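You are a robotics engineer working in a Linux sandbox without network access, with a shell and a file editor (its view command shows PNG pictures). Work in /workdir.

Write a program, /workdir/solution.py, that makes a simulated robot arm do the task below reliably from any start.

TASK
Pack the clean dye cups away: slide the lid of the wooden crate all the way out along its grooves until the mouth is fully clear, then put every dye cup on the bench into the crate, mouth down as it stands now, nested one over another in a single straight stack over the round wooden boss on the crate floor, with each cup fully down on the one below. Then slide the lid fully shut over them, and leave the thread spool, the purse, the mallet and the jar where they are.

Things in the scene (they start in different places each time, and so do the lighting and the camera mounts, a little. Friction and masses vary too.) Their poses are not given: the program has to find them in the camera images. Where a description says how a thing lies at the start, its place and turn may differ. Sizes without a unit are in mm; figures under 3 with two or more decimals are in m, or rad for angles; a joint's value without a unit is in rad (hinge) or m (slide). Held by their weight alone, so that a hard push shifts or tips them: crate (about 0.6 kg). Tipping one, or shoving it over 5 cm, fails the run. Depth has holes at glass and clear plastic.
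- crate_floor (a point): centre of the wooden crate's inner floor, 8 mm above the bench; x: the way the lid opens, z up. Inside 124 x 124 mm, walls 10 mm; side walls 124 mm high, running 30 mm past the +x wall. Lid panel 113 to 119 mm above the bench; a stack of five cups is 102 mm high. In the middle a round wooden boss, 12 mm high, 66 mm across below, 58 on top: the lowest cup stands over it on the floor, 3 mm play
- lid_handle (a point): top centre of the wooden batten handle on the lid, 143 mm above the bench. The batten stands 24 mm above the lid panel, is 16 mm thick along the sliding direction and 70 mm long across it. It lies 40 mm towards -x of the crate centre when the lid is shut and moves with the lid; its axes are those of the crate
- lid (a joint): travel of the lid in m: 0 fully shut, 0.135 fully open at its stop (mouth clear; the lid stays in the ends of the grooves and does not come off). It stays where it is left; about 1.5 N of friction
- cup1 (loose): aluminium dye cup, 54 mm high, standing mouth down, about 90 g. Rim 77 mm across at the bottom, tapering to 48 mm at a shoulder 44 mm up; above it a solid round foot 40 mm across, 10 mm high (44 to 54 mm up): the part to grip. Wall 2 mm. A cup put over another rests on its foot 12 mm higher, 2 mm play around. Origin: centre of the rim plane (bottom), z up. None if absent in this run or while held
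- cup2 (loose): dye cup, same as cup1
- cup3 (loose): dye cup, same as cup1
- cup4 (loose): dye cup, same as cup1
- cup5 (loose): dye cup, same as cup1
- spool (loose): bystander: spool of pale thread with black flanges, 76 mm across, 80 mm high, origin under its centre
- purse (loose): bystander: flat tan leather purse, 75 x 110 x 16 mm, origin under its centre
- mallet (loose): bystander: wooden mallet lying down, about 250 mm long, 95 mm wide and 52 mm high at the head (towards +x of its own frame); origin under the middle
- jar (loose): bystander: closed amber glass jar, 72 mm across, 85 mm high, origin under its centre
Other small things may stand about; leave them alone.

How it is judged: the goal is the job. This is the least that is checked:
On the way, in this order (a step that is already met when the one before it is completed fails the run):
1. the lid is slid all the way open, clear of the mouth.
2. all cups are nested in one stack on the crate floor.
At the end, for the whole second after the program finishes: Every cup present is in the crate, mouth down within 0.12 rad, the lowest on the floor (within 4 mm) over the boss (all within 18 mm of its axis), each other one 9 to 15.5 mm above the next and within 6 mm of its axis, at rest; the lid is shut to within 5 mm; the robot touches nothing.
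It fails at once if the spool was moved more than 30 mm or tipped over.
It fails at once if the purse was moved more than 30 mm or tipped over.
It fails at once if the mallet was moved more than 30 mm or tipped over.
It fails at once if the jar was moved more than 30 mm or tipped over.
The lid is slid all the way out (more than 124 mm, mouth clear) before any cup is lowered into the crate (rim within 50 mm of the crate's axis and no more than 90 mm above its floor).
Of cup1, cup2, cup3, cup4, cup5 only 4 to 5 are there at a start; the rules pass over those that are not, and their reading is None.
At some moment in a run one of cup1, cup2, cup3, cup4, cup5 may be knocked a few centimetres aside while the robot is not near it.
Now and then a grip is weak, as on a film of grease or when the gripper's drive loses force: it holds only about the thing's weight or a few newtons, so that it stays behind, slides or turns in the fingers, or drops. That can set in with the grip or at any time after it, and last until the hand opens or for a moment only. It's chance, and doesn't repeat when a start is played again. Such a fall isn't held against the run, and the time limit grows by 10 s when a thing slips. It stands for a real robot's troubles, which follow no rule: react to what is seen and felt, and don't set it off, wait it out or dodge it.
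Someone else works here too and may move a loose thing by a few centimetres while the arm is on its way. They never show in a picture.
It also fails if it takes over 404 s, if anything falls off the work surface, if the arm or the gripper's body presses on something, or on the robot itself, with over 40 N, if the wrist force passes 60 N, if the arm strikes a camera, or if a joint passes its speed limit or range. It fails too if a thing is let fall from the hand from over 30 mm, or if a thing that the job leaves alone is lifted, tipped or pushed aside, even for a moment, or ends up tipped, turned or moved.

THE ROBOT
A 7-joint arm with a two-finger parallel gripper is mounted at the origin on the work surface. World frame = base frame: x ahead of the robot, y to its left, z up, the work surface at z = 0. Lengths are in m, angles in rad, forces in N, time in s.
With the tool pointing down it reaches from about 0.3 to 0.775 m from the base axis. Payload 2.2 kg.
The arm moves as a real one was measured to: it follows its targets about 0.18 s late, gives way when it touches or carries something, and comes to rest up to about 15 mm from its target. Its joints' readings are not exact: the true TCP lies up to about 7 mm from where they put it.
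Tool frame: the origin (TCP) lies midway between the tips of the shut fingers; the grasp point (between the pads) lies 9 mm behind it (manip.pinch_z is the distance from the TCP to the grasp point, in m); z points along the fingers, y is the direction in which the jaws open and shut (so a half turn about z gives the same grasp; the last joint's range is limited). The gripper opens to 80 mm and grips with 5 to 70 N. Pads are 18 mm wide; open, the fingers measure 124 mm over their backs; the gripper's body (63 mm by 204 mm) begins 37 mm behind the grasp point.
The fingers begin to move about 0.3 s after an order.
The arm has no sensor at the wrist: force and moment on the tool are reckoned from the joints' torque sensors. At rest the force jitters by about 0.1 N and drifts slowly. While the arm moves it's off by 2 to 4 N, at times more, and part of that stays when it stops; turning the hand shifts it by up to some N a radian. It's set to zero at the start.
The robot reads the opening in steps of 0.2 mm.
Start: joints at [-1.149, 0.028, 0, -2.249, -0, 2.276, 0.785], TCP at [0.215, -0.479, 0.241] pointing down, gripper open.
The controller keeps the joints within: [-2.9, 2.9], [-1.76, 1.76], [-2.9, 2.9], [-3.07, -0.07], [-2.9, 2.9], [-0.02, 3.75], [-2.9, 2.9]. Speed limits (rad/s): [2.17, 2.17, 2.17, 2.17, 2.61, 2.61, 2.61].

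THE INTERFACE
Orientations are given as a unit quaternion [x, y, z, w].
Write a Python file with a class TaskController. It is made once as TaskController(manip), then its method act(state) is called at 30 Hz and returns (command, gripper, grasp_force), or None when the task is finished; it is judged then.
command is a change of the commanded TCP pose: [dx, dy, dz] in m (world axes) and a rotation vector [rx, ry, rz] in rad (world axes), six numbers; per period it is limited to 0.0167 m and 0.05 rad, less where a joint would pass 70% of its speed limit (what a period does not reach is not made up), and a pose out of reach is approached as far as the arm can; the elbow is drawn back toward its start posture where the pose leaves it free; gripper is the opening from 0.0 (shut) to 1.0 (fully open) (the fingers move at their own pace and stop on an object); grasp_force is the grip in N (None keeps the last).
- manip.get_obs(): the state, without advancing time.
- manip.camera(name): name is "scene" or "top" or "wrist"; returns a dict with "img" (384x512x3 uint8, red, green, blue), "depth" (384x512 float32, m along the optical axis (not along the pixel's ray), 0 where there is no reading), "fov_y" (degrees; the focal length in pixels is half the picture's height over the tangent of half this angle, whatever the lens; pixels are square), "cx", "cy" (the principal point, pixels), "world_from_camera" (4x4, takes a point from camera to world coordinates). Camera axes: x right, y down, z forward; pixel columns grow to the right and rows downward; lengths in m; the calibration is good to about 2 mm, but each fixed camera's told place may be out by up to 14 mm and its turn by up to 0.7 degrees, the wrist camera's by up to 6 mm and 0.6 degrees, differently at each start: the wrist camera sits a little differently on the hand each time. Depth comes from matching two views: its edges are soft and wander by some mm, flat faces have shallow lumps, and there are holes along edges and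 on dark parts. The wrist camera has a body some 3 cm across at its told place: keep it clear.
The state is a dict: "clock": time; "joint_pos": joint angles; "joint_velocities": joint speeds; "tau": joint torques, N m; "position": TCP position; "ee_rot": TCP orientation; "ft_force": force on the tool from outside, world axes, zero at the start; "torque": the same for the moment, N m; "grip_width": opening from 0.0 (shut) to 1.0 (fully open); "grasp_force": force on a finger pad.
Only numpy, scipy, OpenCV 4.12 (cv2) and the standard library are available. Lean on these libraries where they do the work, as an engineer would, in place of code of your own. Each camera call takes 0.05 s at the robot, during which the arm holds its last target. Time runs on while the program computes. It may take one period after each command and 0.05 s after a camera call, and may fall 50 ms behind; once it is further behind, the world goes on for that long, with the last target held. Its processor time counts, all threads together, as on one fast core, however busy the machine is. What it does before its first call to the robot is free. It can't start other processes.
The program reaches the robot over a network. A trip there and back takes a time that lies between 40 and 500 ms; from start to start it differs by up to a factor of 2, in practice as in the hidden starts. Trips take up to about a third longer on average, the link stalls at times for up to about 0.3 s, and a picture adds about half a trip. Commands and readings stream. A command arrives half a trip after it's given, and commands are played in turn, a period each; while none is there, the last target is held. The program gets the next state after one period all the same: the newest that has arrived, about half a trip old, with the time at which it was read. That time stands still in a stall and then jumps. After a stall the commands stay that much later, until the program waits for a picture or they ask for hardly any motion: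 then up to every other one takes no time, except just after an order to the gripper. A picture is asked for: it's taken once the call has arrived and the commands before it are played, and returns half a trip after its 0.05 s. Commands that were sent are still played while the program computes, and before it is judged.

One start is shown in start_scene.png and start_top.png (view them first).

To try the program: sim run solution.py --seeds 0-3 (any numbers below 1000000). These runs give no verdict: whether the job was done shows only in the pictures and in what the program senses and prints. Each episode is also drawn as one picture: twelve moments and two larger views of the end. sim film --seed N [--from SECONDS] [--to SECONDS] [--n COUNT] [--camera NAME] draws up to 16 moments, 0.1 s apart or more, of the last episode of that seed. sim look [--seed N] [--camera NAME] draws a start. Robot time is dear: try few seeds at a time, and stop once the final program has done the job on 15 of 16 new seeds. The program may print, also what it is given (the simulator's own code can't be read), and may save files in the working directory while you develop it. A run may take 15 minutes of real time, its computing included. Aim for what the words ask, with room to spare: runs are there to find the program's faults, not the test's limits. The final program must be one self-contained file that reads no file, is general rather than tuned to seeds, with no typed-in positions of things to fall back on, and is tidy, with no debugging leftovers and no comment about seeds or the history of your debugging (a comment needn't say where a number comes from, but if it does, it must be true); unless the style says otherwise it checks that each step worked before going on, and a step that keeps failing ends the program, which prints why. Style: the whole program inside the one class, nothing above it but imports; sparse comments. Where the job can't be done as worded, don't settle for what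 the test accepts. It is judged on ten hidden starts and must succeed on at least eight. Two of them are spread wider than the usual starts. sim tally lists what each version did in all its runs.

```bash
cd /workdir; ls -la; sim --help; nproc; python3 -c "import cv2,scipy,numpy;print(cv2.__version__,scipy.__version__,numpy.__version__)"
```

View /workdir/start_scene.png

View /workdir/start_top.png

```text
total 604
drwxr-xr-x  3 agent agent   4096 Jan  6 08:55 .
drwxr-xr-x 23 root  root    4096 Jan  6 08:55 ..
drwxr-xr-x  2 agent agent   4096 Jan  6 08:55 pics
-rw-r--r--  1 agent agent 317452 Jan  1  1970 start_scene.png
-rw-r--r--  1 agent agent 284726 Jan  1  1970 start_top.png
usage: sim [-h] {run,look,film,tally} ...

positional arguments:
  {run,look,film,tally}

options:
  -h, --help            show this help message and exit
4
4.12.0 1.16.1 2.3.5
```

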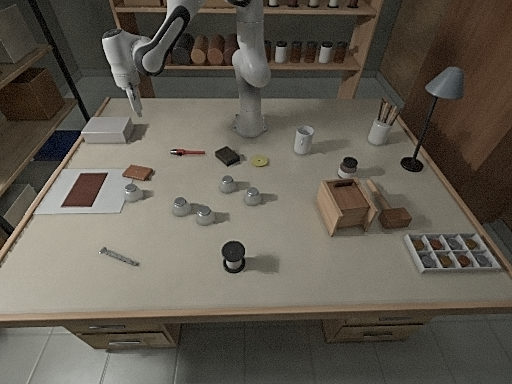

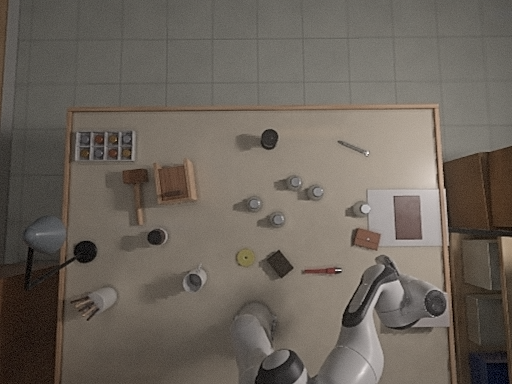

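```bash
cd /workdir; for c in run look film tally; do sim $c --help; done; ls pics; sim look --seed 1 --camera wrist; sim look --seed 1 --camera top;  sim look --seed 2 --camera top; sim look --seed 3 --camera top; ls pics; python3 -c "import matplotlib; print(matplotlib.__version__)"
```

```text
usage: sim run [-h] [--seeds SEEDS] [--film] program

positional arguments:
  program

options:
  -h, --help     show this help message and exit
  --seeds SEEDS
  --film
usage: sim look [-h] [--seed SEED] [--camera CAMERA]

options:
  -h, --help       show this help message and exit
  --seed SEED
  --camera CAMERA
usage: sim film [-h] [--seed SEED] [--from START] [--to STOP] [--n N]
                [--camera CAMERA]

options:
  -h, --help       show this help message and exit
  --seed SEED
  --from START
  --to STOP
  --n N
  --camera CAMERA
usage: sim tally [-h] [program]

positional arguments:
  program

options:
  -h, --help  show this help message and exit
picture: /workdir/pics/look_1.png
picture: /workdir/pics/look_2.png
picture: /workdir/pics/look_3.png
picture: /workdir/pics/look_4.png
look_1.png
look_2.png
look_3.png
look_4.png
Traceback (most recent call last):
  File "<string>", line 1, in <module>
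    import matplotlib; print(matplotlib.__version__)
    ^^^^^^^^^^^^^^^^^
ModuleNotFoundError: No module named 'matplotlib'
```

View /workdir/pics/look_1.png

View /workdir/pics/look_2.png

View /workdir/pics/look_3.png

View /workdir/pics/look_4.png

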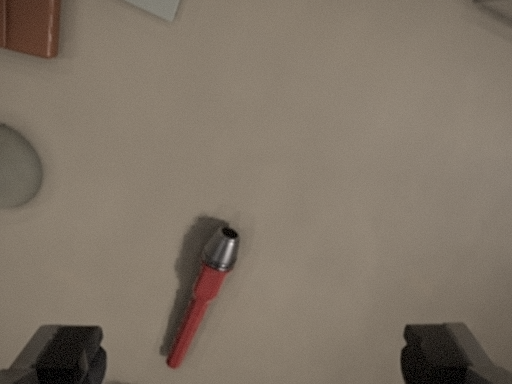

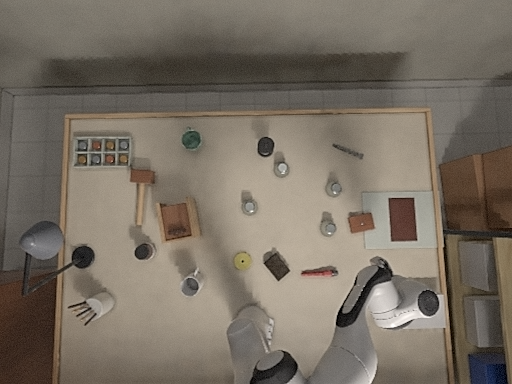

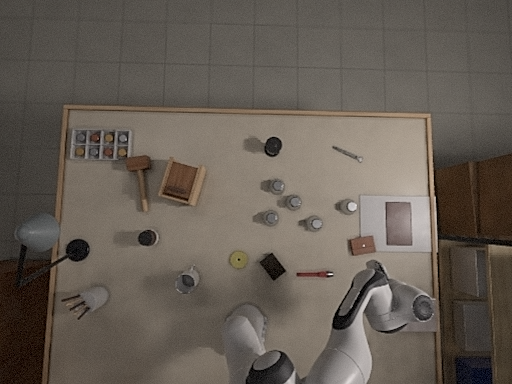

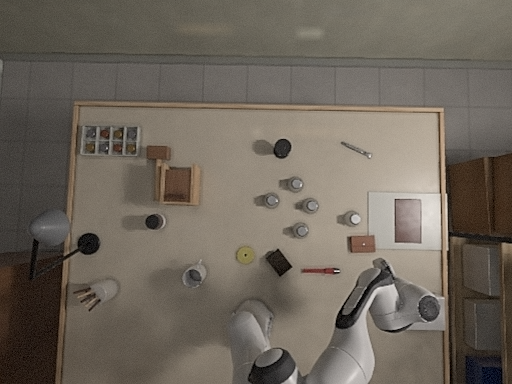

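```bash
cd /workdir; mkdir -p dev data; cat > dev/cap.py <<'E'
import numpy as np, pickle, time
class TaskController:
    def __init__(s, m): s.m=m
    def act(s, st):
        d={k:s.m.camera(k) for k in ("scene","top","wrist")}
        d['st']=st
        print(st, s.m.pinch_z, [a for a in dir(s.m) if a[0]!='_'])
        for k in ("scene","top","wrist"):
            print(k,{a:b for a,b in d[k].items() if a not in('img','depth')})
        pickle.dump(d,open('data/cap_%d.pkl'%time.time_ns(),'wb'))
        return None
E
sim run dev/cap.py --seeds 0-3; ls data
```

```text
seed 0: ran (2.87 s)
  peaks (forces smoothed over 0.04 s; joint_speed as a share of its limit): {'wrist_N': 0.08, 'joint_speed': 0.0}
  printed:
    {'clock': 0.0, 'joint_pos': array([-1.14910501e+00,  2.64742009e-02,  1.19528533e-04, -2.24801838e+00,
           -5.20280145e-08,  2.27614773e+00,  7.85409281e-01]), 'joint_velocities': array([-0.0018751 , -0.00040227, -0.00150525,  0.00049265,  0.00078933,
            0.00339297,  0.00071468]), 'tau': array([-2.25811206e-02, -2.88816255e+01,  3.37426069e-02,  2.06875384e+01,
            4.75184940e-01,  2.21095927e+00,  2.20666392e-01]), 'position': array([ 0.2150906 , -0.47931387,  0.24209047]), 'ee_rot': array([ 8.39464434e-01, -5.43414004e-01,  6.95574142e-04,  4.48395864e-04]), 'ft_force': array([0., 0., 0.]), 'torque': array([-0.00156379, -0.00101152, -0.00235219]), 'grasp_force': 0.0, 'grip_width': 1.0002484472049689} 0.0088 ['MotionError', 'camera', 'get_obs', 'pinch_z']
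    scene {'fov_y': 69.79899922705705, 'cx': 253.70962779639308, 'cy': 190.69722730253125, 'world_from_camera': array([[ 0.02651661,  0.72852095, -0.68451011,  1.24868114],
           [ 0.99959107, -0.01199207,  0.02595913, -0.02762171],
           [ 0.01070307, -0.68491855, -0.72854103,  0.8514501 ],
           [ 0.        ,  0.        ,  0.        ,  1.        ]])}
    top {'fov_y': 67.25667683316262, 'cx': 252.03460572297686, 'cy': 192.1995992888544, 'world_from_camera': array([[-1.30343479e-02, -9.96029074e-01,  8.80692317e-02,
             4.63997421e-01],
           [-9.99914328e-01,  1.28778793e-02, -2.34462159e-03,
            -1.41663046e-02],
           [ 1.20116634e-03, -8.80922472e-02, -9.96111597e-01,
             1.31652494e+00],
           [ 0.00000000e+00,  0.00000000e+00,  0.00000000e+00,
             1.00000000e+00]])}
    wrist {'fov_y': 49.05073545169126, 'cx': 262.56196131743263, 'cy': 185.88159532118993, 'world_from_camera': array([[-9.12457700e-01, -3.82194643e-01, -1.46110233e-01,
             2.48377969e-01],
           [-4.09170978e-01,  8.52506469e-01,  3.25287305e-01,
            -5.51170919e-01],
           [ 2.36853834e-04,  3.56594973e-01, -9.34259048e-01,
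             3.35025641e-01],
           [ 0.00000000e+00,  0.00000000e+00,  0.00000000e+00,
             1.00000000e+00]])}
seed 1: ran (3.19 s)
  peaks (forces smoothed over 0.04 s; joint_speed as a share of its limit): {'wrist_N': 0.08, 'joint_speed': 0.0}
  printed:
    {'clock': 0.0, 'joint_pos': array([-1.14909908e+00,  2.64796387e-02,  1.11253723e-04, -2.24802428e+00,
            1.62411630e-06,  2.27616342e+00,  7.85397553e-01]), 'joint_velocities': array([-0.00160256,  0.0002899 ,  0.00205062,  0.00210501,  0.00102329,
            0.00197825,  0.00124864]), 'tau': array([-1.96003121e-02, -2.88594455e+01,  4.44053639e-02,  2.07139413e+01,
            4.94942644e-01,  2.21947796e+00,  2.20319112e-01]), 'position': array([ 0.21508986, -0.47931481,  0.24208643]), 'ee_rot': array([ 8.39466688e-01, -5.43410518e-01,  6.97684674e-04,  4.49138461e-04]), 'ft_force': array([0., 0., 0.]), 'torque': array([ 0.00232116, -0.00531071,  0.00157123]), 'grasp_force': 0.0, 'grip_width': 1.0002484472049689} 0.0088 ['MotionError', 'camera', 'get_obs', 'pinch_z']
    scene {'fov_y': 69.79899922705705, 'cx': 253.70962779639308, 'cy': 190.69722730253125, 'world_from_camera': array([[ 0.06442925,  0.71433789, -0.69682871,  1.25493549],
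           [ 0.99786306, -0.03851064,  0.05278479, -0.0466987 ],
           [ 0.01087086, -0.69874052, -0.71529261,  0.80541384],
           [ 0.        ,  0.        ,  0.        ,  1.        ]])}
    top {'fov_y': 67.25667683316262, 'cx': 252.03460572297686, 'cy': 192.1995992888544, 'world_from_camera': array([[-1.98308090e-02, -9.95010654e-01,  9.77780053e-02,
             4.36597188e-01],
           [-9.99769473e-01,  2.05401442e-02,  6.25319370e-03,
            -5.73881783e-04],
           [-8.23036868e-03, -9.76314590e-02, -9.95188605e-01,
             1.33123238e+00],
           [ 0.00000000e+00,  0.00000000e+00,  0.00000000e+00,
             1.00000000e+00]])}
    wrist {'fov_y': 49.05073545169126, 'cx': 262.56196131743263, 'cy': 185.88159532118993, 'world_from_camera': array([[-9.12457809e-01, -3.82194418e-01, -1.46110143e-01,
             2.48373474e-01],
           [-4.09170736e-01,  8.52506518e-01,  3.25287481e-01,
            -5.51172268e-01],
           [ 2.36789682e-04,  3.56595097e-01, -9.34259001e-01,
             3.35024764e-01],
           [ 0.00000000e+00,  0.00000000e+00,  0.00000000e+00,
             1.00000000e+00]])}
seed 2: ran (2.99 s)
  peaks (forces smoothed over 0.04 s; joint_speed as a share of its limit): {'wrist_N': 0.08, 'joint_speed': 0.0}
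  printed:
    {'clock': 0.0, 'joint_pos': array([-1.14909109e+00,  2.64798418e-02,  1.15069918e-04, -2.24801893e+00,
           -4.83140275e-06,  2.27616818e+00,  7.85401508e-01]), 'joint_velocities': array([ 0.00115051,  0.00103353,  0.00115524, -0.00086611,  0.00079321,
            0.00102726,  0.00067251]), 'tau': array([-2.29812572e-02, -2.88798043e+01,  1.12555304e-02,  2.06872965e+01,
            4.81261401e-01,  2.21246460e+00,  1.96675165e-01]), 'position': array([ 0.21509618, -0.47931547,  0.24208907]), 'ee_rot': array([ 8.39469953e-01, -5.43405467e-01,  7.00538897e-04,  4.53847604e-04]), 'ft_force': array([0., 0., 0.]), 'torque': array([ 0.00058458,  0.00304978, -0.00166102]), 'grasp_force': 0.0, 'grip_width': 1.0002484472049689} 0.0088 ['MotionError', 'camera', 'get_obs', 'pinch_z']
    scene {'fov_y': 69.79899922705705, 'cx': 253.70962779639308, 'cy': 190.69722730253125, 'world_from_camera': array([[ 0.01667811,  0.72524312, -0.68829082,  1.26542589],
           [ 0.99982061, -0.01827769,  0.00496789, -0.01501895],
           [-0.00897744, -0.68825021, -0.72541785,  0.82928761],
           [ 0.        ,  0.        ,  0.        ,  1.        ]])}
    top {'fov_y': 67.25667683316262, 'cx': 252.03460572297686, 'cy': 192.1995992888544, 'world_from_camera': array([[ 0.01327381, -0.99519118,  0.09704807,  0.45503972],
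           [-0.99965665, -0.01540064, -0.02119903,  0.01255558],
           [ 0.02259169, -0.09673335, -0.9950539 ,  1.34547977],
           [ 0.        ,  0.        ,  0.        ,  1.        ]])}
    wrist {'fov_y': 49.05073545169126, 'cx': 262.56196131743263, 'cy': 185.88159532118993, 'world_from_camera': array([[-9.12457884e-01, -3.82194320e-01, -1.46109933e-01,
             2.48378558e-01],
           [-4.09170569e-01,  8.52506658e-01,  3.25287324e-01,
            -5.51173878e-01],
           [ 2.36723727e-04,  3.56594867e-01, -9.34259088e-01,
             3.35018920e-01],
           [ 0.00000000e+00,  0.00000000e+00,  0.00000000e+00,
             1.00000000e+00]])}
seed 3: ran (2.95 s)
  peaks (forces smoothed over 0.04 s; joint_speed as a share of its limit): {'wrist_N': 0.08, 'joint_speed': 0.0}
  printed:
    {'clock': 0.0, 'joint_pos': array([-1.14909685e+00,  2.64787741e-02,  1.09143562e-04, -2.24801960e+00,
            9.60999436e-06,  2.27616029e+00,  7.85403379e-01]), 'joint_velocities': array([ 0.00017764,  0.00140137, -0.0003295 , -0.00043216, -0.00010976,
           -0.00057049,  0.00042946]), 'tau': array([-4.62728484e-04, -2.88703326e+01,  2.28354884e-02,  2.06670405e+01,
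            4.80684760e-01,  2.22533845e+00,  2.24948183e-01]), 'position': array([ 0.21509124, -0.4793156 ,  0.24208864]), 'ee_rot': array([ 8.39463733e-01, -5.43415082e-01,  7.00338344e-04,  4.47262585e-04]), 'ft_force': array([0., 0., 0.]), 'torque': array([-0.00154483, -0.0021476 , -0.00328405]), 'grasp_force': 0.0, 'grip_width': 1.0002484472049689} 0.0088 ['MotionError', 'camera', 'get_obs', 'pinch_z']
    scene {'fov_y': 69.79899922705705, 'cx': 253.70962779639308, 'cy': 190.69722730253125, 'world_from_camera': array([[ 0.02683176,  0.72744166, -0.68564472,  1.26725279],
           [ 0.99960942, -0.02488658,  0.01271467, -0.02865295],
           [-0.00781417, -0.68571808, -0.72782529,  0.83114163],
           [ 0.        ,  0.        ,  0.        ,  1.        ]])}
    top {'fov_y': 67.25667683316262, 'cx': 252.03460572297686, 'cy': 192.1995992888544, 'world_from_camera': array([[ 0.02368992, -0.99761615,  0.06481363,  0.46713856],
           [-0.99971368, -0.02342155,  0.00489731, -0.00374464],
           [-0.0033676 , -0.06491109, -0.99788537,  1.34470244],
           [ 0.        ,  0.        ,  0.        ,  1.        ]])}
    wrist {'fov_y': 49.05073545169126, 'cx': 262.56196131743263, 'cy': 185.88159532118993, 'world_from_camera': array([[-9.12457683e-01, -3.82194688e-01, -1.46110222e-01,
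             2.48378413e-01],
           [-4.09171016e-01,  8.52506478e-01,  3.25287234e-01,
            -5.51170855e-01],
           [ 2.36857938e-04,  3.56594903e-01, -9.34259075e-01,
             3.35025673e-01],
           [ 0.00000000e+00,  0.00000000e+00,  0.00000000e+00,
             1.00000000e+00]])}
4 run
cap_1799225898317181245.pkl
cap_1799225898437188351.pkl
cap_1799225898557277717.pkl
cap_1799225898792279935.pkl
```

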